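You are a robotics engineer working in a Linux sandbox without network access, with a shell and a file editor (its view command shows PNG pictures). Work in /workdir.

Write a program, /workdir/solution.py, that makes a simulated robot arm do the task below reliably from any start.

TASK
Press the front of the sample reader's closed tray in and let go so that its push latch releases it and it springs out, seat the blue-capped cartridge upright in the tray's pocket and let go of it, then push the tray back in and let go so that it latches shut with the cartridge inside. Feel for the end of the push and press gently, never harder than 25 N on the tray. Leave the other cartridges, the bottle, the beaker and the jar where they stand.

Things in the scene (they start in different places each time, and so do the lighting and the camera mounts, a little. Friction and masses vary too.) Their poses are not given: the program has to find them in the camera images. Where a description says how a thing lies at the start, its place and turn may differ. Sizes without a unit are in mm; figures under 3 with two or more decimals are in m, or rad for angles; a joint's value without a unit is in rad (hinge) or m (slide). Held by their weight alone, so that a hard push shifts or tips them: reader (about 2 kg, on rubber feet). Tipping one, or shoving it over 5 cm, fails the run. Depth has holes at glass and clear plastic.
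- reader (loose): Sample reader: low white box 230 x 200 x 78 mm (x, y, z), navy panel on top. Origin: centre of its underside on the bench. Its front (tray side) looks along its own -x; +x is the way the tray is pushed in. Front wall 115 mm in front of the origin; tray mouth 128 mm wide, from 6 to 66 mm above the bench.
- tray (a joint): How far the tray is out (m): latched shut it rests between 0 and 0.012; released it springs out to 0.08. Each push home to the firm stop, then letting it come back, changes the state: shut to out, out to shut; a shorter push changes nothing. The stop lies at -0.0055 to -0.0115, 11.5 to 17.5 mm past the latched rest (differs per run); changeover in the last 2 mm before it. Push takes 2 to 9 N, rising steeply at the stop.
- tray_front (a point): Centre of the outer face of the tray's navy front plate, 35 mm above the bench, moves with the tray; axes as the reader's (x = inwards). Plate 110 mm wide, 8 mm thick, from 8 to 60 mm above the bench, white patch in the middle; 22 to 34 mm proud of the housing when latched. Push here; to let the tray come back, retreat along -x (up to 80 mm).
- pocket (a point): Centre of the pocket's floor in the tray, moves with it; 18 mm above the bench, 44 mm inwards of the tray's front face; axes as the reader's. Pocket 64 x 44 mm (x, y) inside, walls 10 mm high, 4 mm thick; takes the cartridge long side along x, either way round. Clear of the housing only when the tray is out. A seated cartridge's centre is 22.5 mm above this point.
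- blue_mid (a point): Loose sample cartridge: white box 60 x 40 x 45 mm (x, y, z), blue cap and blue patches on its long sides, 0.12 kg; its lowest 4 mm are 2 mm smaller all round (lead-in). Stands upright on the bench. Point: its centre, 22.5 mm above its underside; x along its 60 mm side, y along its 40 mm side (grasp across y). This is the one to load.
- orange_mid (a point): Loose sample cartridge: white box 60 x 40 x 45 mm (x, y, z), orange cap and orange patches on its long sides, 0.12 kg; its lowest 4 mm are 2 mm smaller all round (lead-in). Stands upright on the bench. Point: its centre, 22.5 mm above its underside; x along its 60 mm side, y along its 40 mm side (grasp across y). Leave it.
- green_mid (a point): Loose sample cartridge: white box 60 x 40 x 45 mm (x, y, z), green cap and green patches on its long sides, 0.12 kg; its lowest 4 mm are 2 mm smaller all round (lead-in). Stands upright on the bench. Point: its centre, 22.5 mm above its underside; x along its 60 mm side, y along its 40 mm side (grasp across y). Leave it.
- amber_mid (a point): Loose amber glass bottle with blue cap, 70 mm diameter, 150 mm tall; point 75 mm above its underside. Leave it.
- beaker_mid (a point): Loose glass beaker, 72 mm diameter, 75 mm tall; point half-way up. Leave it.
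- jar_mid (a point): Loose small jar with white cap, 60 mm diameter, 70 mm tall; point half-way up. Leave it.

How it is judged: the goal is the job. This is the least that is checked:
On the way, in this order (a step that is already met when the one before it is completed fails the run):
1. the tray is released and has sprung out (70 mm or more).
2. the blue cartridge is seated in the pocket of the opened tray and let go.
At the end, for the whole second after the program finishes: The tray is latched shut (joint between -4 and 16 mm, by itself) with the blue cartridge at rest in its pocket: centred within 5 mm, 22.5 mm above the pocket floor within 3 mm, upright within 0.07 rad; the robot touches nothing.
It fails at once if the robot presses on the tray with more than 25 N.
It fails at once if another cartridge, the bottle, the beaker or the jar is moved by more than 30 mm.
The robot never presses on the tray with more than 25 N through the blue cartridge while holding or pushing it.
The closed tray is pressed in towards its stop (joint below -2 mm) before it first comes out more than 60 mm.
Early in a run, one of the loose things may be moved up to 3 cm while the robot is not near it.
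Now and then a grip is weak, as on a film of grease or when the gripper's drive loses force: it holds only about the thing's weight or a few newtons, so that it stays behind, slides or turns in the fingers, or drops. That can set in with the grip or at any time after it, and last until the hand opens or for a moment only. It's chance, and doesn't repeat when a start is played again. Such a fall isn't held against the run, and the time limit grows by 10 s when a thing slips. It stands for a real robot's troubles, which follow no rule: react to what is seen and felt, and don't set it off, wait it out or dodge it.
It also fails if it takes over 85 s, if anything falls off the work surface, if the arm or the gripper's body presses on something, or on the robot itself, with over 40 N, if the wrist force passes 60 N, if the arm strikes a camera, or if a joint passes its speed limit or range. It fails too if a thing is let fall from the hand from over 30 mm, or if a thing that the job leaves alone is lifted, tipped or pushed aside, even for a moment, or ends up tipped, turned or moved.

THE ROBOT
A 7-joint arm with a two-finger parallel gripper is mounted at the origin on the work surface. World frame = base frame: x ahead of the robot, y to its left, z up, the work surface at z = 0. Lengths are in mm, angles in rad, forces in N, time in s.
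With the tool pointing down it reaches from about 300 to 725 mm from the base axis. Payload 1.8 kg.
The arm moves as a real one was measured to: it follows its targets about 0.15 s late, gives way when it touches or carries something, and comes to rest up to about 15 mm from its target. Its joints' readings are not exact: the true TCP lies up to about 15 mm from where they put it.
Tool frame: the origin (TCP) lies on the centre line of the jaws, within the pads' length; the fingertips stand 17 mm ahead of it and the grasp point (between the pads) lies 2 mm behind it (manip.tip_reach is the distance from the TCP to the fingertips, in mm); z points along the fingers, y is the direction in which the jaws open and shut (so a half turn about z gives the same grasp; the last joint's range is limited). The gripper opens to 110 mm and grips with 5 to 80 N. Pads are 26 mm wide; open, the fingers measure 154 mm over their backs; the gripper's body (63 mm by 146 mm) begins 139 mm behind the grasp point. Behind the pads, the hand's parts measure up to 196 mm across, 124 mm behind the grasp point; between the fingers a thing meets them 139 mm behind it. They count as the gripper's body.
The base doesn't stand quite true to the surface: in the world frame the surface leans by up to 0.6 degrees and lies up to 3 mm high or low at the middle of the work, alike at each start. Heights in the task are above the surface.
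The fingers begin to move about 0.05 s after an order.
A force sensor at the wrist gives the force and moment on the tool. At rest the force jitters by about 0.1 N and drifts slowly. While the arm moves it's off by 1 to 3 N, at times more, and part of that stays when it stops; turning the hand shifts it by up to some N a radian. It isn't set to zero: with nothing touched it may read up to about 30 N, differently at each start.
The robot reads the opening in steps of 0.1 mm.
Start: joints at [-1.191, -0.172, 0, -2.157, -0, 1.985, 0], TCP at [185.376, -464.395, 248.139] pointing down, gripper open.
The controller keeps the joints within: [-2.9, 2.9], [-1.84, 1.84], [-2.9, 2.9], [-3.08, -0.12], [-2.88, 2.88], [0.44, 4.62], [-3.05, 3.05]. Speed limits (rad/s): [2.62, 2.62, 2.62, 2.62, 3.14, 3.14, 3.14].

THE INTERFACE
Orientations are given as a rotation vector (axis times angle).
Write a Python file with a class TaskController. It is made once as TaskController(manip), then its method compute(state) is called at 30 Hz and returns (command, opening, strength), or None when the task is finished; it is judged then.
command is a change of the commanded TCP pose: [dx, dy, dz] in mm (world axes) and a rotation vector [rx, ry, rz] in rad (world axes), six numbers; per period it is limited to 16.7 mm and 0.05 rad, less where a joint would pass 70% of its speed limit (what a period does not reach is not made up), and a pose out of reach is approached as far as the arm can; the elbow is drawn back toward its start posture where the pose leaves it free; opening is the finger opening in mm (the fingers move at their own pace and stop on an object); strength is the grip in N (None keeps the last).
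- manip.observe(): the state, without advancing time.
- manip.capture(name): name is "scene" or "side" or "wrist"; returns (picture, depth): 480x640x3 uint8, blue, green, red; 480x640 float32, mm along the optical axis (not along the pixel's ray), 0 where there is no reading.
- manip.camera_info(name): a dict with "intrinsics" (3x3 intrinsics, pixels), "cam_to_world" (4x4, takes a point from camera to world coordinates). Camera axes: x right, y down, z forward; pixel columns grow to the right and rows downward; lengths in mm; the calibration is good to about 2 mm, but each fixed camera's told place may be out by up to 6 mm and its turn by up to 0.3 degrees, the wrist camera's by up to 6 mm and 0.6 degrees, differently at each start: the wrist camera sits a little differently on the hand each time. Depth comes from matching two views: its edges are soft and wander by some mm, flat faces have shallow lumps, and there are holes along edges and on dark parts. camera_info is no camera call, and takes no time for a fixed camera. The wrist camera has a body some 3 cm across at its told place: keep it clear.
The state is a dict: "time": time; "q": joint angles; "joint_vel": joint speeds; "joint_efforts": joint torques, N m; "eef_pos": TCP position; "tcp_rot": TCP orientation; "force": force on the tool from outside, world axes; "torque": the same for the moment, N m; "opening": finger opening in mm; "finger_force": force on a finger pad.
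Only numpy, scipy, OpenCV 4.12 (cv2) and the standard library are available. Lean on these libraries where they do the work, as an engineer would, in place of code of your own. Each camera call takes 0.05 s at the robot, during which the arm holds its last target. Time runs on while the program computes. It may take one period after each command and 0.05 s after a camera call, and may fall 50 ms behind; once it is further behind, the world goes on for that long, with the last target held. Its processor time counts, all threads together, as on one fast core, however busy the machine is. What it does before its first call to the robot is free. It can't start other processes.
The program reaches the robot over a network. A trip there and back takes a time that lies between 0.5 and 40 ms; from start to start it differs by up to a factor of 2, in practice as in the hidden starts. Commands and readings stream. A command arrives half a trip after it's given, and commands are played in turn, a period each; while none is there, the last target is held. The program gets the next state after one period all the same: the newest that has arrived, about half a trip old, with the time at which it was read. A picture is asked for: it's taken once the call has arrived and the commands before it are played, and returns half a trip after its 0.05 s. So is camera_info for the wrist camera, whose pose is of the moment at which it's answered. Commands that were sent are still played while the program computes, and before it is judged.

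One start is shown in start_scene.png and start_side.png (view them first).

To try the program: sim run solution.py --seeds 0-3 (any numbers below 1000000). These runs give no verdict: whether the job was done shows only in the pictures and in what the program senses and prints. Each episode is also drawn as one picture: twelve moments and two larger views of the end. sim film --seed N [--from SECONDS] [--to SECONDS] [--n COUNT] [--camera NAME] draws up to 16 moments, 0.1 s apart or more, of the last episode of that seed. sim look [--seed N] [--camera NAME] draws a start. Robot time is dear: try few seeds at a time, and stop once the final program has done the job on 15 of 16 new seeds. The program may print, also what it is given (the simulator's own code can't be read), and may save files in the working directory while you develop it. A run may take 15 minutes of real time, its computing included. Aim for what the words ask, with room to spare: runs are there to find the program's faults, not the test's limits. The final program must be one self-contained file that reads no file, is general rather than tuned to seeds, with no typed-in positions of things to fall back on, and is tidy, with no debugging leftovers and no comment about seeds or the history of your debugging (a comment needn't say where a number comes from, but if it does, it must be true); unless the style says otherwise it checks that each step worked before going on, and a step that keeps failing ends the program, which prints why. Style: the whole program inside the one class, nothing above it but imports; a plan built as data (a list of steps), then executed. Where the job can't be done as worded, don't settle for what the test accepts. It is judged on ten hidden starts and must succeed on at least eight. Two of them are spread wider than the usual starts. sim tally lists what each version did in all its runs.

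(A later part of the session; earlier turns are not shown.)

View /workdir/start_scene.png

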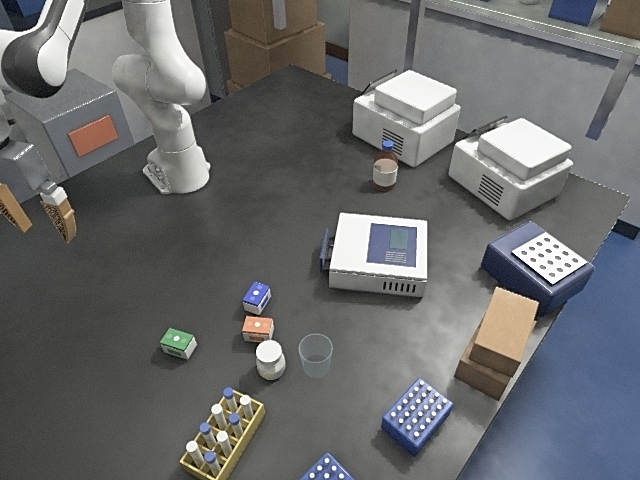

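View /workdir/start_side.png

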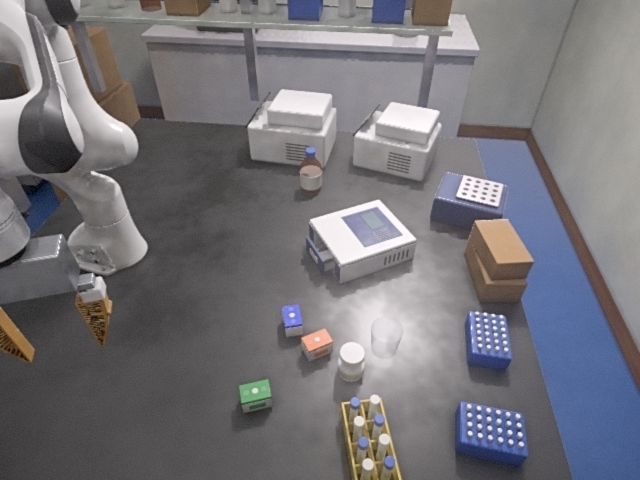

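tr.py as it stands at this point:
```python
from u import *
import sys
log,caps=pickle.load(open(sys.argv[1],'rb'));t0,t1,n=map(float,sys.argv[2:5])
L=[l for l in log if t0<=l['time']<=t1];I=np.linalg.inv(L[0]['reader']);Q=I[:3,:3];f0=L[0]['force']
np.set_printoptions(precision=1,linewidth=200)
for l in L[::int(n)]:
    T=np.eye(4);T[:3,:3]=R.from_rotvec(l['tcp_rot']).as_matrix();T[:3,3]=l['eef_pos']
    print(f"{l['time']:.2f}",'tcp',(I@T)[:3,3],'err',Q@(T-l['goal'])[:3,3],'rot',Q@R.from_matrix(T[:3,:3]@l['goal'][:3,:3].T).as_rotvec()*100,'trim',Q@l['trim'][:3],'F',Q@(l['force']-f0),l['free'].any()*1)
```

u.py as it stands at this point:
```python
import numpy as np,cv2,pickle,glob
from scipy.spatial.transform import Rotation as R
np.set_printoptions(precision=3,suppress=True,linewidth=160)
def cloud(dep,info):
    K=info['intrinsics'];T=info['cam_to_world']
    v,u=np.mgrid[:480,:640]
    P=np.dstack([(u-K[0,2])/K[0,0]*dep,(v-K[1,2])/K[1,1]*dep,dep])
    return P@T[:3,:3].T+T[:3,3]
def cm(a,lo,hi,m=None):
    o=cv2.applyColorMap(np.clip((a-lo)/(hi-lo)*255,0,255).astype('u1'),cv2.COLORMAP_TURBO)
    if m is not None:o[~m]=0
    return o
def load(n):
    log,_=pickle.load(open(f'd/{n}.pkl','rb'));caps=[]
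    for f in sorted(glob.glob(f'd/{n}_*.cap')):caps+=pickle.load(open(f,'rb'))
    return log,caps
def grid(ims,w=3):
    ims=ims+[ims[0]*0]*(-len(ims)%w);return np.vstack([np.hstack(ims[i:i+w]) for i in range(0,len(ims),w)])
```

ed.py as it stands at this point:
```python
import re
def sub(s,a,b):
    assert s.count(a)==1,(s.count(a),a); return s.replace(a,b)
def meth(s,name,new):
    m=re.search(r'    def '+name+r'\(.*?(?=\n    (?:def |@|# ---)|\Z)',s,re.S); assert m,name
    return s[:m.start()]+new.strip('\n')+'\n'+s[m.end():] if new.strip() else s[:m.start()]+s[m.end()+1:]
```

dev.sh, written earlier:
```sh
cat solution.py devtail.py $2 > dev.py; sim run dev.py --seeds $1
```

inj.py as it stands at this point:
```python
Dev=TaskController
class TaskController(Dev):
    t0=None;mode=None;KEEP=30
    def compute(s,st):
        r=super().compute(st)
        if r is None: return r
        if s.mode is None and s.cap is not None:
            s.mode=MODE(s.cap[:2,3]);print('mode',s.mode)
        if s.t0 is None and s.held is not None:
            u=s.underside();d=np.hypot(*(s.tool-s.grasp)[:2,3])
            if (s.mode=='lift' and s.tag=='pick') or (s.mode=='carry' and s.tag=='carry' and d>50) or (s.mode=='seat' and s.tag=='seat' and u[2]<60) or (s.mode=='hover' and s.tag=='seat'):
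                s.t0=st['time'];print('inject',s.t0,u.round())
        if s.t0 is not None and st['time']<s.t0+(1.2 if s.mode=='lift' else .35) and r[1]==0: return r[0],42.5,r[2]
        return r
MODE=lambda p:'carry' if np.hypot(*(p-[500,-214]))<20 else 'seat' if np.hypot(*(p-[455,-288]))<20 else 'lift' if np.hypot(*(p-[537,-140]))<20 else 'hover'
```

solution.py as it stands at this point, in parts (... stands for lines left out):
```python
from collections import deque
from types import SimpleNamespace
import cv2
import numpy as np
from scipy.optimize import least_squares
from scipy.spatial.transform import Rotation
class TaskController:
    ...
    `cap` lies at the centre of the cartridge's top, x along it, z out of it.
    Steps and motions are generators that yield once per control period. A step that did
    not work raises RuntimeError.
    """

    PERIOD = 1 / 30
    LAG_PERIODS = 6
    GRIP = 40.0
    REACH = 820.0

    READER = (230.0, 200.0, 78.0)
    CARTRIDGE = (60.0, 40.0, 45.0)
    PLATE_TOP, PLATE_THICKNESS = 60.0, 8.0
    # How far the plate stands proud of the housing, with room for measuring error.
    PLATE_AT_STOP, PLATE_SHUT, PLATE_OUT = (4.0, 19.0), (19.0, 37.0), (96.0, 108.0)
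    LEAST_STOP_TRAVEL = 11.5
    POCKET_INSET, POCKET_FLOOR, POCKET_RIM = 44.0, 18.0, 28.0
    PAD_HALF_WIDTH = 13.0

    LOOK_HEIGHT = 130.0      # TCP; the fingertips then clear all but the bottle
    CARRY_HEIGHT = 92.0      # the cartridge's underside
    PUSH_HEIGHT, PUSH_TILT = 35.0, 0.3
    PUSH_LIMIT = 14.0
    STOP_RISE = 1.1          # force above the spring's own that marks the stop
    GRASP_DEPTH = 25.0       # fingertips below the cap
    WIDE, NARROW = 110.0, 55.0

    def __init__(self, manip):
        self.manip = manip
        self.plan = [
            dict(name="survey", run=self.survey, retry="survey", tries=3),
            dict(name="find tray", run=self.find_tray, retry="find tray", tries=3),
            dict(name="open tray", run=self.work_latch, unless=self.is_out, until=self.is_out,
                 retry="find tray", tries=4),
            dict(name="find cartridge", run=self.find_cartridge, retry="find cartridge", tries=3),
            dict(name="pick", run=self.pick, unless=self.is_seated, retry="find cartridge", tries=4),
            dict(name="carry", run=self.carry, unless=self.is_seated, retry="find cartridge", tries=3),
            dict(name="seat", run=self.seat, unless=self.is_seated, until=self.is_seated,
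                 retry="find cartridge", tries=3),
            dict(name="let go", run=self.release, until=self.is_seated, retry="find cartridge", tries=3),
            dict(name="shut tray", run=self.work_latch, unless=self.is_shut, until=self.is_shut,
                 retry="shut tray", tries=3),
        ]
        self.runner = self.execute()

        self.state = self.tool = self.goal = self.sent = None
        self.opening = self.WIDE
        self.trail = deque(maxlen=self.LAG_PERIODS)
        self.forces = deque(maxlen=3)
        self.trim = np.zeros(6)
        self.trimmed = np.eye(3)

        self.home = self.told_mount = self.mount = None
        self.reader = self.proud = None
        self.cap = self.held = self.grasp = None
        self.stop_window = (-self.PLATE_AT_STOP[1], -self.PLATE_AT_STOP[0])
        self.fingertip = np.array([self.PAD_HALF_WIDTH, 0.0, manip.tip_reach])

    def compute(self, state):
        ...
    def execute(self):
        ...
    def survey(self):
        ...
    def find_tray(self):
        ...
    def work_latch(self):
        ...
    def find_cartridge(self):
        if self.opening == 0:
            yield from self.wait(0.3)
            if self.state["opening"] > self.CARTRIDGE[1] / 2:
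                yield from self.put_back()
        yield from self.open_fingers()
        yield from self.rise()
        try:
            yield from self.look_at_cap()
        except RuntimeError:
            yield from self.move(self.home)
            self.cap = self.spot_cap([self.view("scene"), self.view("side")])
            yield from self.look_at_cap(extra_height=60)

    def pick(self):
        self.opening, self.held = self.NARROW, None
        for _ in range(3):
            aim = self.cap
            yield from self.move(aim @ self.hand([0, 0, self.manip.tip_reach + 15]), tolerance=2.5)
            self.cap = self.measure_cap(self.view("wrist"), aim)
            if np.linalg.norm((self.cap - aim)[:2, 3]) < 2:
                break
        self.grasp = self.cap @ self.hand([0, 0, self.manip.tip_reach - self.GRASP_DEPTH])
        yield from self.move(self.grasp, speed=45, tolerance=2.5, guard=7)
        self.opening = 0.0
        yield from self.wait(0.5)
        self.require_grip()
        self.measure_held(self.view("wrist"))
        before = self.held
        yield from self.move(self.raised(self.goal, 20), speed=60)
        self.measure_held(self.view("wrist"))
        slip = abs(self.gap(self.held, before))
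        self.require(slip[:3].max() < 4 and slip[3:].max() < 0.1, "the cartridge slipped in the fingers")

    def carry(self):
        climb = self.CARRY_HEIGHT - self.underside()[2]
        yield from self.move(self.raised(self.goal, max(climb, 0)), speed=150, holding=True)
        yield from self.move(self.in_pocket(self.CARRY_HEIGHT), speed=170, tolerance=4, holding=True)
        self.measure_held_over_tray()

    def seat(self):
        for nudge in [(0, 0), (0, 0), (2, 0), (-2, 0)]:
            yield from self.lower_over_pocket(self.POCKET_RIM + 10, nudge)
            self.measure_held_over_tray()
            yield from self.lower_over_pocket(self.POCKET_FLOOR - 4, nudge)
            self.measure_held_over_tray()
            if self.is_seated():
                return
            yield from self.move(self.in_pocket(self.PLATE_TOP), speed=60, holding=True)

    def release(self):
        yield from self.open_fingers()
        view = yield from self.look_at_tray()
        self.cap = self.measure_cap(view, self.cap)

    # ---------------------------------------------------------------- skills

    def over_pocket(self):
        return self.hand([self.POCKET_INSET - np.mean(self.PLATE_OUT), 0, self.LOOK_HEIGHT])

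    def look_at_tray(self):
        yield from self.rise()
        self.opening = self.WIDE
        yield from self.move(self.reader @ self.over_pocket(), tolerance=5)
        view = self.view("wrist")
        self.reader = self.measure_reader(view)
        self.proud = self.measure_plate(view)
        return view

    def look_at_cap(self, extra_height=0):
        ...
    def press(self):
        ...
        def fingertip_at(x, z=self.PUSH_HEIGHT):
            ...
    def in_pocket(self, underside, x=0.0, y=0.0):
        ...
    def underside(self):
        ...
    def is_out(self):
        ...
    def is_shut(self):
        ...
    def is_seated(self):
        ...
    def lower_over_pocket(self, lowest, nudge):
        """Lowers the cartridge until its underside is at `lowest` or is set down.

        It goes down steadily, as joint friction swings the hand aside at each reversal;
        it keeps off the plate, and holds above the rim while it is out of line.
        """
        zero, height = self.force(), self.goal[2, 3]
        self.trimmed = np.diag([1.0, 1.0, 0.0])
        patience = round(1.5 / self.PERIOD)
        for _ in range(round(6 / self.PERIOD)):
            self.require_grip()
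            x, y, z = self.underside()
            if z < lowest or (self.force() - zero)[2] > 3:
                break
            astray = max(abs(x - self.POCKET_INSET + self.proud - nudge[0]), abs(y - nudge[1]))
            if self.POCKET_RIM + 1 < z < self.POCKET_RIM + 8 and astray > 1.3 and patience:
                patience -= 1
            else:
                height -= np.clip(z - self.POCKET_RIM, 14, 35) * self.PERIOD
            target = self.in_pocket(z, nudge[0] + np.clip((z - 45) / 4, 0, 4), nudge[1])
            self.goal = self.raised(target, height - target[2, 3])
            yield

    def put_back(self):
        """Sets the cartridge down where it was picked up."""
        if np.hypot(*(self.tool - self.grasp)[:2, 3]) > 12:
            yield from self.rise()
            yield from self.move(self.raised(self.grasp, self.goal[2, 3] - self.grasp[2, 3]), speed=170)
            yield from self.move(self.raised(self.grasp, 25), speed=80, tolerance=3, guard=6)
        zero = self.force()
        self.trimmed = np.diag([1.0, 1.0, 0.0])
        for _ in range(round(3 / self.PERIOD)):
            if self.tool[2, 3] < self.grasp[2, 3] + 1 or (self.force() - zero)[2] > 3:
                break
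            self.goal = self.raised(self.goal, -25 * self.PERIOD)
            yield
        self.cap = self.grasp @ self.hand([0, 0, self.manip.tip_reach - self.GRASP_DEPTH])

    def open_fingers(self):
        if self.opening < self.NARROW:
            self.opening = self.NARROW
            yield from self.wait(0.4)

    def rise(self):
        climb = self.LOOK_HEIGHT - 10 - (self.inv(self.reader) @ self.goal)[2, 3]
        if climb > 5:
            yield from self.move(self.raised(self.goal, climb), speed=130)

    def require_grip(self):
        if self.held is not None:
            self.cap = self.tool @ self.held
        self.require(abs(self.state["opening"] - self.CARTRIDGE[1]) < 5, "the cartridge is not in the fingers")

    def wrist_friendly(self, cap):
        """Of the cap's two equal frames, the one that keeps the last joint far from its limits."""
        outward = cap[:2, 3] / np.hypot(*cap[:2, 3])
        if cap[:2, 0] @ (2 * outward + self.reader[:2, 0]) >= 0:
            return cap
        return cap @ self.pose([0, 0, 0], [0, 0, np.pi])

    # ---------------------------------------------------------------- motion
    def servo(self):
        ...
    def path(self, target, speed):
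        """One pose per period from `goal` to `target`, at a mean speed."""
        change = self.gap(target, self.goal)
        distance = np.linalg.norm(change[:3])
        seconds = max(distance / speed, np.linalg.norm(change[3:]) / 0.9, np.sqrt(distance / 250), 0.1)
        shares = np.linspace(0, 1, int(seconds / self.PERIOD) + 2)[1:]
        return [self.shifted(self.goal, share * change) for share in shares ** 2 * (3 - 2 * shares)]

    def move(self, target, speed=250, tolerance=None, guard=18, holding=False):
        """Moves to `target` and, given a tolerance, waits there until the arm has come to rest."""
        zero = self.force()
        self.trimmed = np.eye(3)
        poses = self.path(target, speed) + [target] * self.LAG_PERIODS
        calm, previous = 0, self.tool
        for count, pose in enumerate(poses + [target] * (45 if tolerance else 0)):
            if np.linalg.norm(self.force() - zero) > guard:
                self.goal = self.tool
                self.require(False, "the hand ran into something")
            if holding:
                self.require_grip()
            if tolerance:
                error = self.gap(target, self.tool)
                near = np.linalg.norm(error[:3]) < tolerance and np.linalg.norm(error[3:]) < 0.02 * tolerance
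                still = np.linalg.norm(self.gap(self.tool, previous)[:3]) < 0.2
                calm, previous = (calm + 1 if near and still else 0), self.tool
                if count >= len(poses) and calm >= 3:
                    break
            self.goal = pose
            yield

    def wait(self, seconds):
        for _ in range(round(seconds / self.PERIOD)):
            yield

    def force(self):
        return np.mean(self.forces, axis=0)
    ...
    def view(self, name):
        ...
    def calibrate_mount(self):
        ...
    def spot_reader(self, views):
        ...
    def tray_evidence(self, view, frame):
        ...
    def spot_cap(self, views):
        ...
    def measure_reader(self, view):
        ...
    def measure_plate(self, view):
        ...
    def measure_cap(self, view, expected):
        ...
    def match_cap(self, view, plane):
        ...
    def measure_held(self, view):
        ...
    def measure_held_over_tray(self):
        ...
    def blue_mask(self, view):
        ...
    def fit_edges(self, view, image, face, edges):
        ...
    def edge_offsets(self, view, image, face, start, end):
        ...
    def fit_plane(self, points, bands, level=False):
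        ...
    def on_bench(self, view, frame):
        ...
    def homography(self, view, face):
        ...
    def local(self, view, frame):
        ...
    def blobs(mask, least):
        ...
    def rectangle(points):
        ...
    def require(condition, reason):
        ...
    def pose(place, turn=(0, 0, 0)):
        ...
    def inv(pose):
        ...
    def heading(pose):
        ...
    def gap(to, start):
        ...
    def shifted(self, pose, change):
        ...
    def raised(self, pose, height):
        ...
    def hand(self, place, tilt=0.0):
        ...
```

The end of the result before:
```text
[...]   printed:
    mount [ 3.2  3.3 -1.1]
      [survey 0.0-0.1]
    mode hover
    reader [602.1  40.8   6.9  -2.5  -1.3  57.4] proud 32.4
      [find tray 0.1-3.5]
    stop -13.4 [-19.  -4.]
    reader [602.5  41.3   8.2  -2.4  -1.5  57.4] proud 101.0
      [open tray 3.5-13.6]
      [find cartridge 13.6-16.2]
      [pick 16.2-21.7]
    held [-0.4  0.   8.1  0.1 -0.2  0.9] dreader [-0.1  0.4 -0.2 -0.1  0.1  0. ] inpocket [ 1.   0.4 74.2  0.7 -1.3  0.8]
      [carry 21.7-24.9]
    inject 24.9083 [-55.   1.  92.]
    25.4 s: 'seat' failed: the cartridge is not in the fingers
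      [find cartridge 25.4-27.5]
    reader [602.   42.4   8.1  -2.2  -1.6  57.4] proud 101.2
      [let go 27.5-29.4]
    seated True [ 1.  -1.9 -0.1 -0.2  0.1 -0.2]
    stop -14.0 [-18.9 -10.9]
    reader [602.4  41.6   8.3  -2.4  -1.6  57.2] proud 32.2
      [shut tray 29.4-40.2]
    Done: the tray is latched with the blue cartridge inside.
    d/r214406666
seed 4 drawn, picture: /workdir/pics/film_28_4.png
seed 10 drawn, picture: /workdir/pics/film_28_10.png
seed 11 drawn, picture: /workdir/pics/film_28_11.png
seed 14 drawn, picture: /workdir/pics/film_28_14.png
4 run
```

```bash
cd /workdir; python3 tr.py d/r214421327.pkl 17.3 19.4 2; echo; python3 tr.py d/r214428657.pkl 34.3 38.1 3; python3 -c "
from u import *
ims=[]
for n,a,b in(('r214421327',15,22),('r214428657',29,38.5)):
  log,caps=load(n);k=[c for c in caps if a<c[5]['time']<b];print([(c[0],round(c[5]['time'],1)) for c in k]);ims+=[c[2] for c in (k[:3] if a==15 else k[-6:])]
cv2.imwrite('m.png',grid(ims))"
```

View /workdir/m.png

```text
17.30 tcp [-208.6 -138.3   75.4] err [ 4.3 -5.  -0.1] rot [-1.2 -1.2 -0.3] trim [-1.7 -1.4  4.6] F [0. 0. 0.] 0
17.37 tcp [-208.7 -138.5   75.7] err [ 4.3 -5.2  0.1] rot [-1.3 -1.1 -0.2] trim [-2.5 -0.5  4.6] F [-0. -0. -0.] 0
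17.43 tcp [-208.8 -138.6   75.7] err [ 4.2 -5.3  0.1] rot [-1.4 -1.1 -0.2] trim [-3.3  0.5  4.6] F [-0.1 -0.1 -0.2] 0
17.50 tcp [-208.9 -138.5   75.6] err [ 4.  -5.2  0.1] rot [-1.4 -1.  -0.1] trim [-4.   1.5  4.6] F [ 0.3 -0.2  0. ] 0
17.57 tcp [-209.3 -138.    75.3] err [ 3.6 -4.7 -0.2] rot [-1.3 -0.9 -0.1] trim [-4.7  2.4  4.6] F [0.1 0.  0.1] 0
17.63 tcp [-210.  -137.3   75. ] err [ 3.  -3.9 -0.5] rot [-1.1 -0.7 -0. ] trim [-5.3  3.2  4.7] F [-0.1 -0.6 -0.1] 0
17.70 tcp [-210.6 -136.3   74.9] err [ 2.3 -3.  -0.7] rot [-0.8 -0.5 -0. ] trim [-5.8  3.8  4.8] F [ 0.4 -0.1 -0.2] 0
17.77 tcp [-211.3 -135.5   74.9] err [ 1.7 -2.1 -0.7] rot [-0.6 -0.4 -0. ] trim [-6.1  4.2  4.9] F [ 0.4 -0.5 -0.1] 0
17.83 tcp [-211.8 -134.7   75. ] err [ 1.1 -1.4 -0.5] rot [-0.4 -0.2 -0. ] trim [-6.4  4.5  5. ] F [-0.1 -0.4  0.3] 0
17.90 tcp [-212.3 -134.1   75.3] err [ 0.7 -0.7 -0.3] rot [-0.3 -0.1 -0. ] trim [-6.5  4.7  5.1] F [ 0.1  0.2 -0.3] 0
17.97 tcp [-212.7 -133.6   75.5] err [ 0.3 -0.3 -0. ] rot [-0.2 -0.  -0. ] trim [-6.6  4.8  5.1] F [-0.1 -0.2  0.3] 0
18.03 tcp [-212.9 -133.3   75.7] err [0.  0.1 0.2] rot [-0.1  0.1 -0. ] trim [-6.6  4.8  5.1] F [ 0.1 -0.2  0.1] 0
18.10 tcp [-213.1 -133.    75.9] err [-0.1  0.3  0.3] rot [-0.   0.1 -0. ] trim [-6.6  4.7  5. ] F [-0.2 -0.5  0. ] 0
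18.25 tcp [-213.2 -132.9   75.8] err [-0.3  0.5  0.9] rot [ 0.   0.1 -0. ] trim [-6.5  4.6  4.9] F [-0.1 -0.5 -0.1] 0
18.32 tcp [-213.3 -132.8   75.8] err [-0.3  0.4  2.7] rot [ 0.   0.1 -0.1] trim [-6.5  4.5  4.9] F [ 0.  -0.5 -0.1] 0
18.38 tcp [-213.3 -132.7   75.7] err [-0.4  0.5  5.3] rot [ 0.   0.2 -0.1] trim [-6.4  4.5  4.8] F [ 0.1 -0.7  0. ] 0
18.45 tcp [-213.6 -132.4   75.4] err [-0.7  0.7  8.3] rot [ 0.1  0.2 -0.1] trim [-6.3  4.3  4.7] F [-0.3 -0.3  0.3] 0
18.52 tcp [-214.3 -131.5   74.6] err [-1.5  1.5 11.5] rot [ 0.2  0.4 -0.1] trim [-6.2  4.1  4.4] F [-0.2 -0.8  0.2] 0
18.58 tcp [-215.4 -130.    73.3] err [-2.6  3.  14.4] rot [ 0.5  0.6 -0.1] trim [-5.9  3.8  3.9] F [-0.3 -0.4  0. ] 0
18.65 tcp [-217.  -127.9   71.4] err [-4.3  5.  17. ] rot [ 0.9  0.9 -0.1] trim [-5.5  3.2  3.2] F [-0.3 -0.3  0.4] 0
18.72 tcp [-218.7 -125.5   69.1] err [-6.1  7.3 19. ] rot [ 1.3  1.3 -0.1] trim [-4.8  2.4  2.3] F [-0.1 -0.1  0.2] 0
18.78 tcp [-220.3 -123.5   65.8] err [-7.7  9.2 19.8] rot [ 1.8  1.7 -0.1] trim [-4.   1.4  1.3] F [-0.7 -0.  -0.2] 0
18.85 tcp [-219.5 -124.6   63.3] err [-0.   0.  -0.7] rot [0. 0. 0.] trim [-3.3  0.5  0.3] F [-2.  -1.3 12.6] 0
18.92 tcp [-217.9 -127.9   63.3] err [ 1.6 -3.2 -5.9] rot [-0.9 -0.6  0. ] trim [-3.   0.2 -0.4] F [-1.4 -1.4  8.4] 0
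18.98 tcp [-217.  -129.8   62.7] err [  2.4  -4.9 -15.3] rot [-1.4 -0.9  0. ] trim [-2.9  0.1 -0.9] F [-0.6 -2.5  8.4] 0
19.05 tcp [-216.6 -130.3   64.2] err [  2.6  -5.  -24.6] rot [-1.5 -1.   0. ] trim [-3.   0.5 -0.8] F [-0.1 -0.7  0.2] 0
19.12 tcp [-216.9 -129.2   65.8] err [  2.1  -3.6 -34.2] rot [-1.3 -0.8  0.1] trim [-3.1  0.7 -0.6] F [-0.8  0.1 -1.8] 0
19.18 tcp [-216.8 -128.6   70. ] err [  2.1  -2.7 -40. ] rot [-1.1 -0.7  0.2] trim [-3.2  0.8 -0.1] F [-0.1  0.4 -2.2] 0
19.25 tcp [-216.1 -129.    78.6] err [  2.8  -3.  -38.6] rot [-1.1 -0.7  0.2] trim [-3.4  1.   0.6] F [-0.4  0.2 -1.8] 0
19.32 tcp [-215.2 -130.1   90.6] err [  3.6  -4.  -29.4] rot [-1.2 -0.8  0.2] trim [-3.7  1.3  1.8] F [ 0.6 -1.4 -0.3] 0
19.38 tcp [-214.7 -130.9  103.9] err [  4.1  -4.8 -16.1] rot [-1.4 -1.   0.2] trim [-4.2  2.   3.4] F [ 0.1 -0.5  0.8] 0

34.38 tcp [-61.2  -3.6  94.4] err [-1.1  0.3  0.2] rot [-0.3 -0.1 -0.1] trim [-6.   1.3  5.1] F [0. 0. 0.] 0
34.48 tcp [-61.3  -3.6  94.4] err [-1.2  0.2  3.2] rot [-0.3 -0.1 -0.1] trim [-5.7  1.2  5.2] F [-0.1  0.3 -0.1] 0
34.58 tcp [-61.3  -3.6  94.4] err [-1.3  0.   8. ] rot [-0.3 -0.1 -0.2] trim [-5.4  1.1  5.1] F [-0.   0.2 -0.4] 0
34.67 tcp [-61.5  -3.4  94.3] err [-1.4 -0.1 13.9] rot [-0.4 -0.1 -0.2] trim [-5.1  1.   4.5] F [-0.   0.  -0.2] 0
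34.77 tcp [-63.2  -2.2  92.7] err [-3.2  0.8 18.9] rot [-0.2  0.2 -0.3] trim [-4.7  0.9  3.2] F [ 0.6  0.3 -0.1] 0
34.88 tcp [-66.6   0.4  88.3] err [-6.7  3.2 20.9] rot [ 0.3  1.  -0.3] trim [-3.8  0.4  1.5] F [-0.  -0.4  0.4] 0
34.98 tcp [-69.1   2.6  81.5] err [-9.2  5.1 19.9] rot [ 0.9  1.8 -0.3] trim [-2.2 -0.5 -0.3] F [ 0.3  0.2 -0. ] 0
35.08 tcp [-68.8   3.   73.4] err [-8.9  5.3 16. ] rot [ 1.1  2.  -0.3] trim [-0.4 -1.7 -2.1] F [-0.1  0.2  0.3] 0
35.17 tcp [-67.2   2.5  65. ] err [-7.3  4.7  9.8] rot [ 1.1  1.8 -0.2] trim [ 1.5 -2.9 -3.5] F [-0.1  0.5 -1. ] 0
35.27 tcp [-65.2   1.6  57.7] err [-5.3  3.8  2.7] rot [ 1.   1.5 -0.1] trim [ 3.1 -4.1 -4.2] F [ 0.4  0.  -0.5] 0
35.38 tcp [-63.2   0.6  52.8] err [-3.3  2.8 -2.2] rot [ 0.8  1.2 -0.1] trim [ 4.2 -5.  -3.9] F [-0.2  0.  -1.2] 0
35.48 tcp [-61.4  -0.5  51.1] err [-1.5  1.7 -4. ] rot [ 0.5  0.7 -0. ] trim [ 4.8 -5.5 -2.8] F [-0.3  0.1 -0.8] 0
35.58 tcp [-59.9  -1.6  51.4] err [ 0.   0.6 -3.6] rot [0.2 0.3 0. ] trim [ 4.9 -5.8 -1.8] F [-0.   0.6 -0.6] 0
35.67 tcp [-58.9  -2.3  51.8] err [ 1.  -0.1 -3.2] rot [ 0. -0.  0.] trim [ 4.7 -5.9 -0.9] F [-0.1  0.6 -0.2] 0
35.77 tcp [-58.4  -2.7  52.2] err [ 1.4 -0.5 -2.8] rot [-0.1 -0.1  0. ] trim [ 4.4 -5.8 -0. ] F [-0.1  0.1 -0.3] 0
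35.88 tcp [-58.1  -3.1  52.5] err [ 1.8 -0.9 -2.6] rot [-0.1 -0.2 -0. ] trim [ 3.9 -5.5  0.7] F [-0.   0.1 -0.3] 0
35.98 tcp [-58.   -3.4  52.6] err [ 1.9 -1.2 -2.4] rot [-0.1 -0.2 -0.1] trim [ 3.4 -5.2  1.4] F [-0.2  0.1 -0.4] 0
36.08 tcp [-57.9  -3.5  52.7] err [ 2.  -1.3 -2.3] rot [-0.1 -0.2 -0.1] trim [ 2.8 -4.9  2. ] F [-0.4  0.1 -0.2] 0
36.17 tcp [-58.   -3.6  52.7] err [ 1.9 -1.4 -2.3] rot [-0.1 -0.2 -0.1] trim [ 2.3 -4.5  2.7] F [-0.2 -0.2 -0.6] 0
36.27 tcp [-57.9  -3.6  52.7] err [ 1.9 -1.4 -2.3] rot [-0.1 -0.2 -0.1] trim [ 1.7 -4.1  3.3] F [-0.2  0.2 -0.7] 0
36.38 tcp [-57.8  -3.7  53. ] err [ 2.1 -1.5 -2.1] rot [-0.2 -0.3 -0.1] trim [ 1.2 -3.7  3.9] F [-0.2  0.1 -0.3] 0
36.48 tcp [-57.5  -4.   53.5] err [ 2.4 -1.8 -1.5] rot [-0.3 -0.4 -0.1] trim [ 0.5 -3.2  4.4] F [-0.3 -0.1 -0.5] 0
36.58 tcp [-57.2  -4.3  54.2] err [ 2.7 -2.  -0.8] rot [-0.4 -0.5 -0.1] trim [-0.2 -2.7  4.7] F [-0.   0.1 -0.5] 0
36.67 tcp [-56.8  -4.6  54.8] err [ 3.1 -2.4 -0.2] rot [-0.5 -0.6 -0.1] trim [-1.  -2.1  4.8] F [-0.1 -0.2 -0.3] 0
36.77 tcp [-56.6  -4.7  55.2] err [ 3.3 -2.5  0.2] rot [-0.5 -0.7 -0.1] trim [-1.9 -1.4  4.8] F [-0.1 -0.2 -0.5] 0
36.88 tcp [-56.6  -4.8  55.3] err [ 3.3 -2.5  0.3] rot [-0.5 -0.7 -0.1] trim [-2.9 -0.7  4.7] F [-0.5 -0.3 -0.4] 0
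36.98 tcp [-56.8  -4.5  55.1] err [ 3.1 -2.3  0.1] rot [-0.5 -0.7 -0.1] trim [-3.8  0.   4.7] F [-0.2  0.4 -0.7] 0
37.08 tcp [-57.4  -4.1  54.8] err [ 2.5 -1.9 -0.2] rot [-0.4 -0.6 -0.1] trim [-4.5  0.6  4.7] F [-0.1  3.   2.9] 0
37.17 tcp [-57.6  -3.1  54.8] err [ 2.3 -0.9 -0.2] rot [-0.4 -0.5  0.1] trim [-5.2  0.9  4.8] F [ 1.1 -0.1 -0.9] 0
37.27 tcp [-57.6  -3.1  54.9] err [ 2.3 -0.9 -0.1] rot [-0.4 -0.5  0.1] trim [-5.8  1.1  4.8] F [ 1.2  0.2 -1.6] 0
37.38 tcp [-57.6  -3.1  54.9] err [ 2.3 -0.9 -0.1] rot [-0.4 -0.5  0.1] trim [-6.4  1.4  4.8] F [ 1.2  0.  -1.1] 0
37.56 tcp [-57.7  -3.1  54.9] err [ 2.2 -0.8 -1.9] rot [-0.4 -0.5  0.1] trim [-7.1  1.6  4.9] F [ 1.9  0.4 -1.3] 0
37.66 tcp [-57.7  -3.1  54.9] err [ 2.1 -0.6 -8.7] rot [-0.4 -0.5  0.1] trim [-7.6  1.9  4.9] F [ 1.7  0.3 -1.8] 0
37.76 tcp [-57.7  -3.2  55.8] err [  2.   -0.4 -15.6] rot [-0.4 -0.5  0.1] trim [-8.   2.   5.1] F [ 2.2  0.1 -2.6] 0
37.86 tcp [-57.8  -3.5  60. ] err [  1.9  -0.6 -15. ] rot [-0.6 -0.6  0. ] trim [-8.3  2.2  6.1] F [ 2.2  0.7 -2.6] 0
37.96 tcp [-59.8  -3.2  67.3] err [-0.2 -0.3 -7.7] rot [-0.4 -0.2 -0.1] trim [-8.5  2.3  7.8] F [ 0.2 -0.1 -1.4] 0
38.06 tcp [-61.5  -3.3  74.7] err [-1.9 -0.4 -0.3] rot [-0.4 -0.1 -0.3] trim [-8.1  2.4  8.5] F [ 0.8  0.2 -0.4] 0
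[('find cartridge', 15.9), ('pick', 18.1), ('find cartridge', 20.7)]
[('find cartridge', 31.9), ('pick', 34.3), ('pick', 37.4), ('pick', 38.1)]
```

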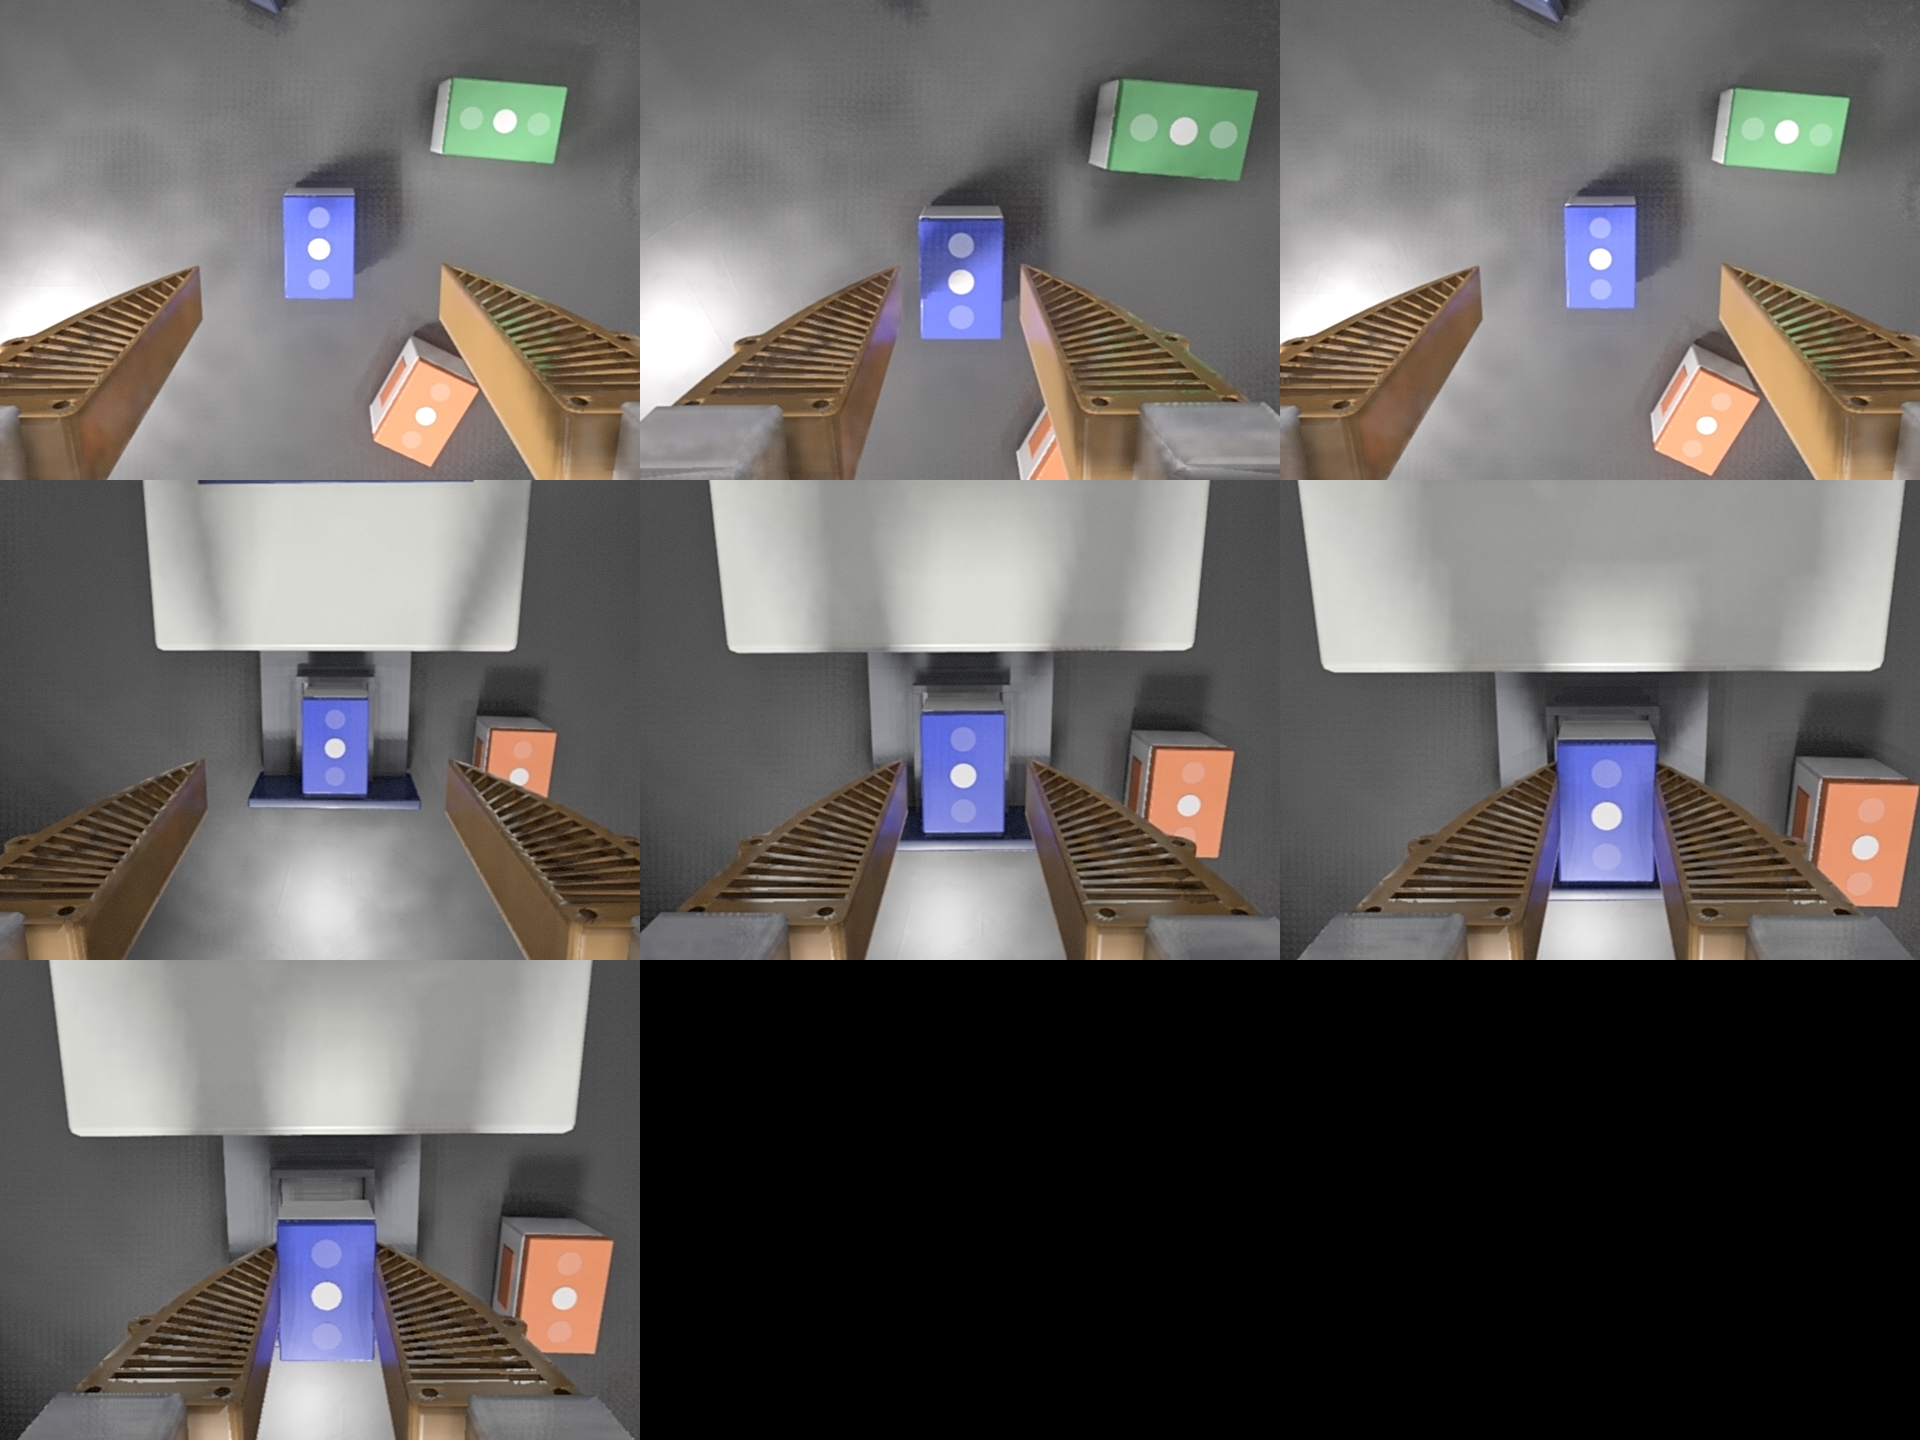

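```bash
cd /workdir; python3 -c "
from u import *
log,_=load('r214428657')
F=np.array([l['force'] for l in log]);t=np.array([l['time'] for l in log]);d=np.linalg.norm(np.diff(F,axis=0),axis=1)
for i in np.argsort(-d)[:6]:print(round(t[i],2),log[i]['tag'],F[i+1]-F[i],log[i]['opening'],log[i+1]['opening'])
"; python3 tr.py d/r214428657.pkl 27.9 29.6 2;  sim film --seed 11 --from 27.9 --to 29.4 --n 16 --camera wrist
```

```text
28.41 seat [-10.789  15.204  19.638] 37.739999999999995 28.415999999999997
28.84 find cartridge [  5.347  -6.205 -11.62 ] 5.624 14.947999999999999
28.48 find cartridge [ 2.498 -3.593 -9.803] 16.724 8.584
28.81 find cartridge [ 3.98  -4.665 -6.201] 0.74 5.624
28.44 find cartridge [-1.514 -0.523  7.51 ] 28.415999999999997 16.724
47.27 shut tray [-5.195  1.255 -3.831] 0.44399999999999995 0.44399999999999995
27.91 tcp [-54.1  -0.6  97.1] err [ 0.6 -0.6 12. ] rot [0.2 0.  1. ] trim [ 5.3 -5.2  3.4] F [0. 0. 0.] 1
27.98 tcp [-54.   -0.7  94.7] err [ 1.3 -0.7 11.7] rot [0.3 0.  1.1] trim [ 5.2 -5.1  3.4] F [-0.4  0.4 -0.2] 1
28.04 tcp [-54.1  -0.7  92.3] err [ 1.8 -0.6 11.2] rot [0.3 0.1 1.1] trim [ 5.1 -5.1  3.4] F [-0.6  0.3  0.4] 1
28.11 tcp [-54.1  -0.7  90.1] err [ 2.3 -0.7 10.8] rot [0.3 0.  1.2] trim [ 4.9 -5.   3.4] F [-0.   0.1  0.8] 1
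28.18 tcp [-54.4  -0.9  88.2] err [ 2.6 -0.8 10.5] rot [0.3 0.  1.2] trim [ 4.8 -4.9  3.4] F [-0.1 -0.1  0.8] 1
28.24 tcp [-54.9  -1.   86.4] err [ 2.5 -0.9 10.3] rot [0.2 0.  1.1] trim [ 4.6 -4.8  3.4] F [-0.4 -0.3  0.7] 1
28.31 tcp [-55.6  -1.   84.8] err [ 2.2 -0.9 10. ] rot [0.2 0.  1. ] trim [ 4.4 -4.6  3.4] F [-0.3 -0.   1.1] 1
28.38 tcp [-56.4  -0.9  83.2] err [ 1.8 -0.9  9.7] rot [0.1 0.  0.8] trim [ 4.2 -4.5  3.4] F [-0.5  0.2  0.5] 1
28.44 tcp [-56.7  -0.4  82.1] err [ 1.7 -0.4  9.2] rot [0.1 0.  0.6] trim [ 4.1 -4.4  3.4] F [-2.7 17.1 21.2] 1
28.51 tcp [-55.3   4.7  83.1] err [ 3.1  4.7 10.2] rot [0.5 0.3 1. ] trim [ 3.7 -5.1  3.4] F [-3.9 13.2 18.8] 1
28.57 tcp [-52.9   7.7  84.7] err [ 5.5  7.8 11.8] rot [0.2 0.1 1.1] trim [ 2.8 -6.5  3.4] F [-2.1  9.4 14.9] 1
28.64 tcp [-52.9   8.3  84.7] err [ 5.5  8.3 11.9] rot [0.3 0.1 0.9] trim [ 1.8 -8.1  3.3] F [-1.6 10.7 15.9] 1
28.71 tcp [-53.5   7.7  84.7] err [ 4.8  7.8 11.8] rot [0.3 0.  0.6] trim [ 0.9 -9.7  3.3] F [-2.3 14.6 21.6] 1
28.77 tcp [-53.6   7.2  85.1] err [ 4.8  7.3 12.2] rot [ 0.3 -0.1  0.5] trim [  0.  -11.2   3.3] F [-2.3 14.3 20.8] 1
28.84 tcp [-53.9   6.5  85.3] err [ 4.5  6.6 12.5] rot [ 0.3 -0.2  0.3] trim [ -0.8 -12.5   3.2] F [-1.   8.8 14.8] 1
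28.91 tcp [-55.6   2.9  84.7] err [ 2.7  2.9 11.8] rot [ 0.1 -0.4 -0.3] trim [ -1.4 -13.3   3.2] F [ 1.2 -0.3  1.5] 1
28.98 tcp [-59.2  -2.4  82.2] err [-0.8 -2.3  9.3] rot [-0.2 -0.4 -1.1] trim [ -1.4 -13.2   3.2] F [ 0.2 -0.8  0.5] 1
29.04 tcp [-62.4  -6.2  79.7] err [-4.  -6.1  6.8] rot [-0.3 -0.3 -1.7] trim [ -0.7 -12.3   3.2] F [-0.8 -0.5 -0.5] 1
29.11 tcp [-63.7  -7.9  78. ] err [-5.3 -7.8  5.1] rot [-0.3 -0.1 -2. ] trim [  0.2 -10.9   3.3] F [-0.4 -0.6 -0.2] 1
29.18 tcp [-63.7  -8.1  77.1] err [-5.4 -7.9  1.6] rot [-0.3 -0.1 -1.9] trim [ 1.2 -9.4  2.5] F [-0.2 -0.   0. ] 0
29.24 tcp [-63.6  -8.   77. ] err [-5.4 -7.6 -5.2] rot [-0.4 -0.1 -1.8] trim [ 2.  -8.3  1.9] F [-0.5 -0.1  0.7] 0
29.31 tcp [-63.1  -7.4  77.1] err [ -5.   -6.7 -14.4] rot [-0.4 -0.1 -1.6] trim [ 2.4 -7.6  1.5] F [-0.5 -0.2  0.3] 0
29.38 tcp [-61.5  -6.8  77.7] err [ -3.5  -5.8 -23.8] rot [-0.5 -0.2 -1.3] trim [ 2.6 -7.3  1.5] F [-0.7  0.  -0.4] 0
29.44 tcp [-57.8  -7.5  80.2] err [  0.   -6.2 -30.5] rot [-0.8 -0.7 -0.9] trim [ 2.6 -7.   1.8] F [-0.1  0.3 -1. ] 0
29.51 tcp [-53.2  -9.5  85.5] err [  4.6  -8.  -31.8] rot [-1.4 -1.5 -0.6] trim [ 2.4 -6.5  2.3] F [-0.1 -0.1 -0.3] 0
29.57 tcp [-50.  -11.4  93.7] err [  7.8  -9.7 -26.3] rot [-1.8 -1.9 -0.4] trim [ 1.8 -5.7  3.3] F [ 0.6 -0.4 -0.6] 0
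picture: /workdir/pics/part_1_11.png
```

```bash
cd /workdir; python3 - <<'E'
from ed import *
s=open('solution.py').read()
s=sub(s,"GRIP = 40.0","GRIP = 30.0")
s=sub(s,"    WIDE, NARROW = 110.0, 55.0\n","    WIDE, NARROW = 110.0, 57.0\n    CLAMP = 33.0             # not 0, or the fingers would snap onto a cartridge that slips out\n")
s=sub(s,'''        if self.opening == 0:
            yield from self.wait(0.3)
            if self.state["opening"] > self.CARTRIDGE[1] / 2:
                yield from self.put_back()
''','''        if self.opening == self.CLAMP and self.state["opening"] > self.CLAMP + 3:
            yield from self.put_back()
''')
s=meth(s,'pick','''
    def pick(self):
        self.opening, self.held = self.NARROW, None
        yield from self.move(self.over_cap(50))
        touched = yield from self.descend(self.over_cap(18), -self.cap[:3, 2], slack=5)
        self.require(not touched, "the fingers came down on something")
        self.cap = self.measure_cap(self.view("wrist"), self.cap)
        self.picked_from = self.cap
        touched = yield from self.descend(self.over_cap(-self.GRASP_DEPTH), -self.cap[:3, 2], slack=3.5)
        self.require(not touched, "the fingers came down on something")
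        self.opening = self.CLAMP
        yield from self.wait(0.5)
        self.require_grip()
        self.measure_held(self.view("wrist"))
        before = self.held
        yield from self.move(self.raised(self.tool, 20), speed=60)
        self.measure_held(self.view("wrist"))
        slip = abs(self.gap(self.held, before))
        self.require(slip[:3].max() < 4 and slip[3:].max() < 0.1, "the cartridge slipped in the fingers")
''')
s=meth(s,'seat','''
    def seat(self):
        for nudge in [(0, 0), (0, 0), (2, 0), (-2, 0)]:
            down = -self.reader[:3, 2]
            yield from self.descend(self.in_pocket(self.POCKET_RIM + 12, *nudge), down, slack=4)
            self.measure_held_over_tray()
            yield from self.descend(self.in_pocket(self.POCKET_FLOOR - 4, *nudge), down, slack=2, guided=12)
            self.measure_held_over_tray()
            if self.is_seated():
                return
            yield from self.move(self.in_pocket(self.PLATE_TOP, x=4), speed=40)
''')
s=meth(s,'lower_over_pocket','')
s=meth(s,'put_back','''
    def put_back(self):
        """Sets the cartridge down where it was picked up, and lets go."""
        self.cap, self.held = self.picked_from, None
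        place = self.over_cap(-self.GRASP_DEPTH)
        if np.hypot(*(self.tool - place)[:2, 3]) > 20:
            yield from self.rise()
            yield from self.move(self.raised(place, self.goal[2, 3] - place[2, 3]), speed=170)
        yield from self.descend(place, -self.reader[:3, 2], slack=5)
''')
s=sub(s,"picked up, and lets go.","picked up.")
s=sub(s,"    def look_at_tray(self):",'''    def over_cap(self, height):
        """The tool pose with the fingertips at this height over the cap."""
        return self.cap @ self.hand([0, 0, self.manip.tip_reach + height])

    def look_at_tray(self):''')
s=sub(s,"self.cap = self.held = self.grasp = None","self.cap = self.held = self.picked_from = None")
s=meth(s,'require_grip','''
    def require_grip(self):
        if self.held is not None:
            self.cap = self.tool @ self.held
        if not self.CLAMP + 3 < self.state["opening"] < self.CARTRIDGE[1] + 8:
            self.goal = self.tool
            raise RuntimeError("the cartridge is not in the fingers")
''')
s=s.replace(", holding=True","").replace(", holding=False","")
s=sub(s,"            if holding:\n","            if self.held is not None:\n")
s=meth(s,'open_fingers','''
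    def open_fingers(self):
        self.held = None
        if self.opening < self.NARROW:
            self.opening = self.NARROW
            yield from self.wait(0.4)
''')
s=sub(s,"    def wait(self, seconds):",'''    def descend(self, target, down, slack, guided=0):
        """Goes along `down` to `target`, or until something is touched; returns whether it was.

        Joint friction swings the hand aside as it sets off, so it slows to a creep while it is
        `slack` out of line, except over the last `guided` mm.
        """
        zero, ahead = self.force(), (target - self.goal)[:3, 3] @ down
        self.trimmed = np.eye(3) - np.outer(down, down)
        for _ in range(round(8 / self.PERIOD)):
            if self.held is not None:
                self.require_grip()
            error = (target - self.tool)[:3, 3]
            remaining = error @ down
            if (zero - self.force()) @ down > self.TOUCH:
                self.goal = self.pose(-down * remaining) @ target
                return True
            if remaining < 0:
                return False
            speed = np.clip(1.2 * remaining, 14, 32)
            if remaining > guided:
                speed *= np.clip(2 - 2 * np.linalg.norm(self.trimmed @ error) / slack, 0.15, 1)
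            ahead -= speed * self.PERIOD
            self.goal = self.pose(-down * ahead) @ target
            yield
        raise RuntimeError("the hand does not get down")

    def wait(self, seconds):''')
s=sub(s,"    GRASP_DEPTH = 25.0 ","    TOUCH = 3.0\n    GRASP_DEPTH = 23.0 ")
open('solution.py','w').write(s)
s=open('inj.py').read()
s=s.replace("s.tool-s.grasp","s.tool-s.picked_from").replace("r[1]==0","r[1]==s.CLAMP")
open('inj.py','w').write(s)
E
cat > ds.py <<'E'
from u import *
import sys
for f in sorted(glob.glob('d/r*.pkl')):
  log,_=pickle.load(open(f,'rb'));o=[]
  for tag in('pick','seat'):
    L=[l for l in log if l['tag']==tag and l['free'].any()]
    if not L: continue
    e=np.array([np.hypot(*(l['eef_pos']-l['goal'][:3,3])[:2]) for l in L]);z=np.array([(np.linalg.inv(l['reader'])@np.r_[l['eef_pos'],1])[2] for l in L])
    k=z<(66 if tag=='pick' else 68);k2=z<100
    F=np.array([l['force'] for l in L]);o.append(f"{tag} astray max {e.max():.1f} <100 {e[k2].max() if k2.any() else 0:.1f} low {e[k].max() if k.any() else 0:.1f} dF {np.linalg.norm(F-F[0],axis=1).max():.1f} |")
  C=[l['finger_force'] for l in log if l['tag']=='carry'];print(f[-8:],*o,np.round(np.percentile(C,[0,50]),1) if C else '')
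E
rm d/r*; sh dev.sh 4,11 inj.py > o2.txt; cut -c1-190 o2.txt; python3 ds.py
```

```text
seed 4: ran (53.84 s, 0.1 s of it while the program computed)
  peaks (forces smoothed over 0.04 s; joint_speed as a share of its limit): {'wrist_N': 9.81, 'joint_speed': 0.53}
  printed:
    mount [-1.4 -0.5 -1.3]
      [survey 0.0-0.1]
    mode carry
    reader [617.5  15.8   4.3  -2.7  -1.1  54.3] proud 30.4
      [find tray 0.1-3.5]
    stop -12.3 [-19.  -4.]
    reader [618.   15.5   5.1  -2.7  -1.2  54.2] proud 101.6
      [open tray 3.5-13.7]
      [find cartridge 13.7-15.9]
      [pick 15.9-21.6]
    inject 23.0167 [-174.  -97.   99.]
    23.5 s: 'carry' failed: the cartridge is not in the fingers
      [find cartridge 23.5-27.3]
      [pick 27.3-33.2]
    held [ 0.7  0.   9.3 -0.   0.2  0.5] dreader [-0.   1.  -0.3  0.1  0.1  0.2] inpocket [ 1.5 -1.3 74.4  0.  -0.7  0.4]
      [carry 33.2-35.3]
    held [0.7 0.  9.3 0.  0.2 0.3] dreader [ 0.6  0.8 -0.8  0.  -0.2  0. ] inpocket [-0.6 -0.9 21.4  0.   0.1 -0.3]
    held [0.5 0.1 9.4 0.  0.1 0.3] dreader [ 0.1  0.4  0.8  0.  -0.   0.1] inpocket [ 0.1 -0.3  0.2 -0.1 -0.1 -0.2]
      [seat 35.3-39.5]
    reader [617.9  16.7   5.1  -2.5  -1.2  54.4] proud 101.7
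      [let go 39.5-41.6]
    seated True [-0.1 -0.4  0.3 -0.1 -0.   0.1]
    stop -12.9 [-17.6  -9.6]
    reader [618.   15.6   5.2  -2.7  -1.2  54.3] proud 30.5
      [shut tray 41.6-52.4]
    Done: the tray is latched with the blue cartridge inside.
    d/r214573352
seed 11: ran (47.17 s, 0.1 s of it while the program computed)
  peaks (forces smoothed over 0.04 s; joint_speed as a share of its limit): {'wrist_N': 10.52, 'joint_speed': 0.57}
  printed:
    mount [ 4.7 -3.2  0.2]
      [survey 0.0-0.1]
    mode seat
    reader [464.9 -21.2   3.8  -3.6  -1.2  51.5] proud 30.5
      [find tray 0.1-3.1]
    stop -10.7 [-19.  -4.]
    reader [465.1 -20.8   3.9  -3.5  -1.2  51.2] proud 102.0
      [open tray 3.1-14.2]
      [find cartridge 14.2-17.4]
      [pick 17.4-23.7]
    held [ 0.2  0.3  9.1 -0.2 -0.1  0.8] dreader [ 0.6  0.5 -0.   0.2 -0.1  0. ] inpocket [ 0.8  0.9 74.5  0.3 -0.8 -2.5]
      [carry 23.7-27.3]
    inject 29.075 [-57.  -1.  60.]
    29.6 s: 'seat' failed: the cartridge is not in the fingers
      [find cartridge 29.6-32.7]
    reader [465.4 -19.9   3.8  -3.3  -1.4  51.2] proud 102.3
      [let go 32.7-34.5]
    seated True [ 1.5 -0.8  0.2 -0.4 -0.2 -0. ]
    stop -12.2 [-16.1  -8.1]
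    reader [465.4 -21.    4.   -3.6  -1.3  51.3] proud 30.6
      [shut tray 34.5-45.7]
    Done: the tray is latched with the blue cartridge inside.
    d/r214566853
seed 4 drawn, picture: /workdir/pics/film_30_4.png
seed 11 drawn, picture: /workdir/pics/film_30_11.png
2 run
6853.pkl pick astray max 5.1 <100 3.9 low 0.4 dF 5.7 | seat astray max 4.9 <100 1.0 low 0.0 dF 1.4 | [30. 30.]
3352.pkl pick astray max 5.6 <100 2.3 low 1.4 dF 5.9 | seat astray max 5.3 <100 1.0 low 0.8 dF 5.2 | [ 0. 30.]
```

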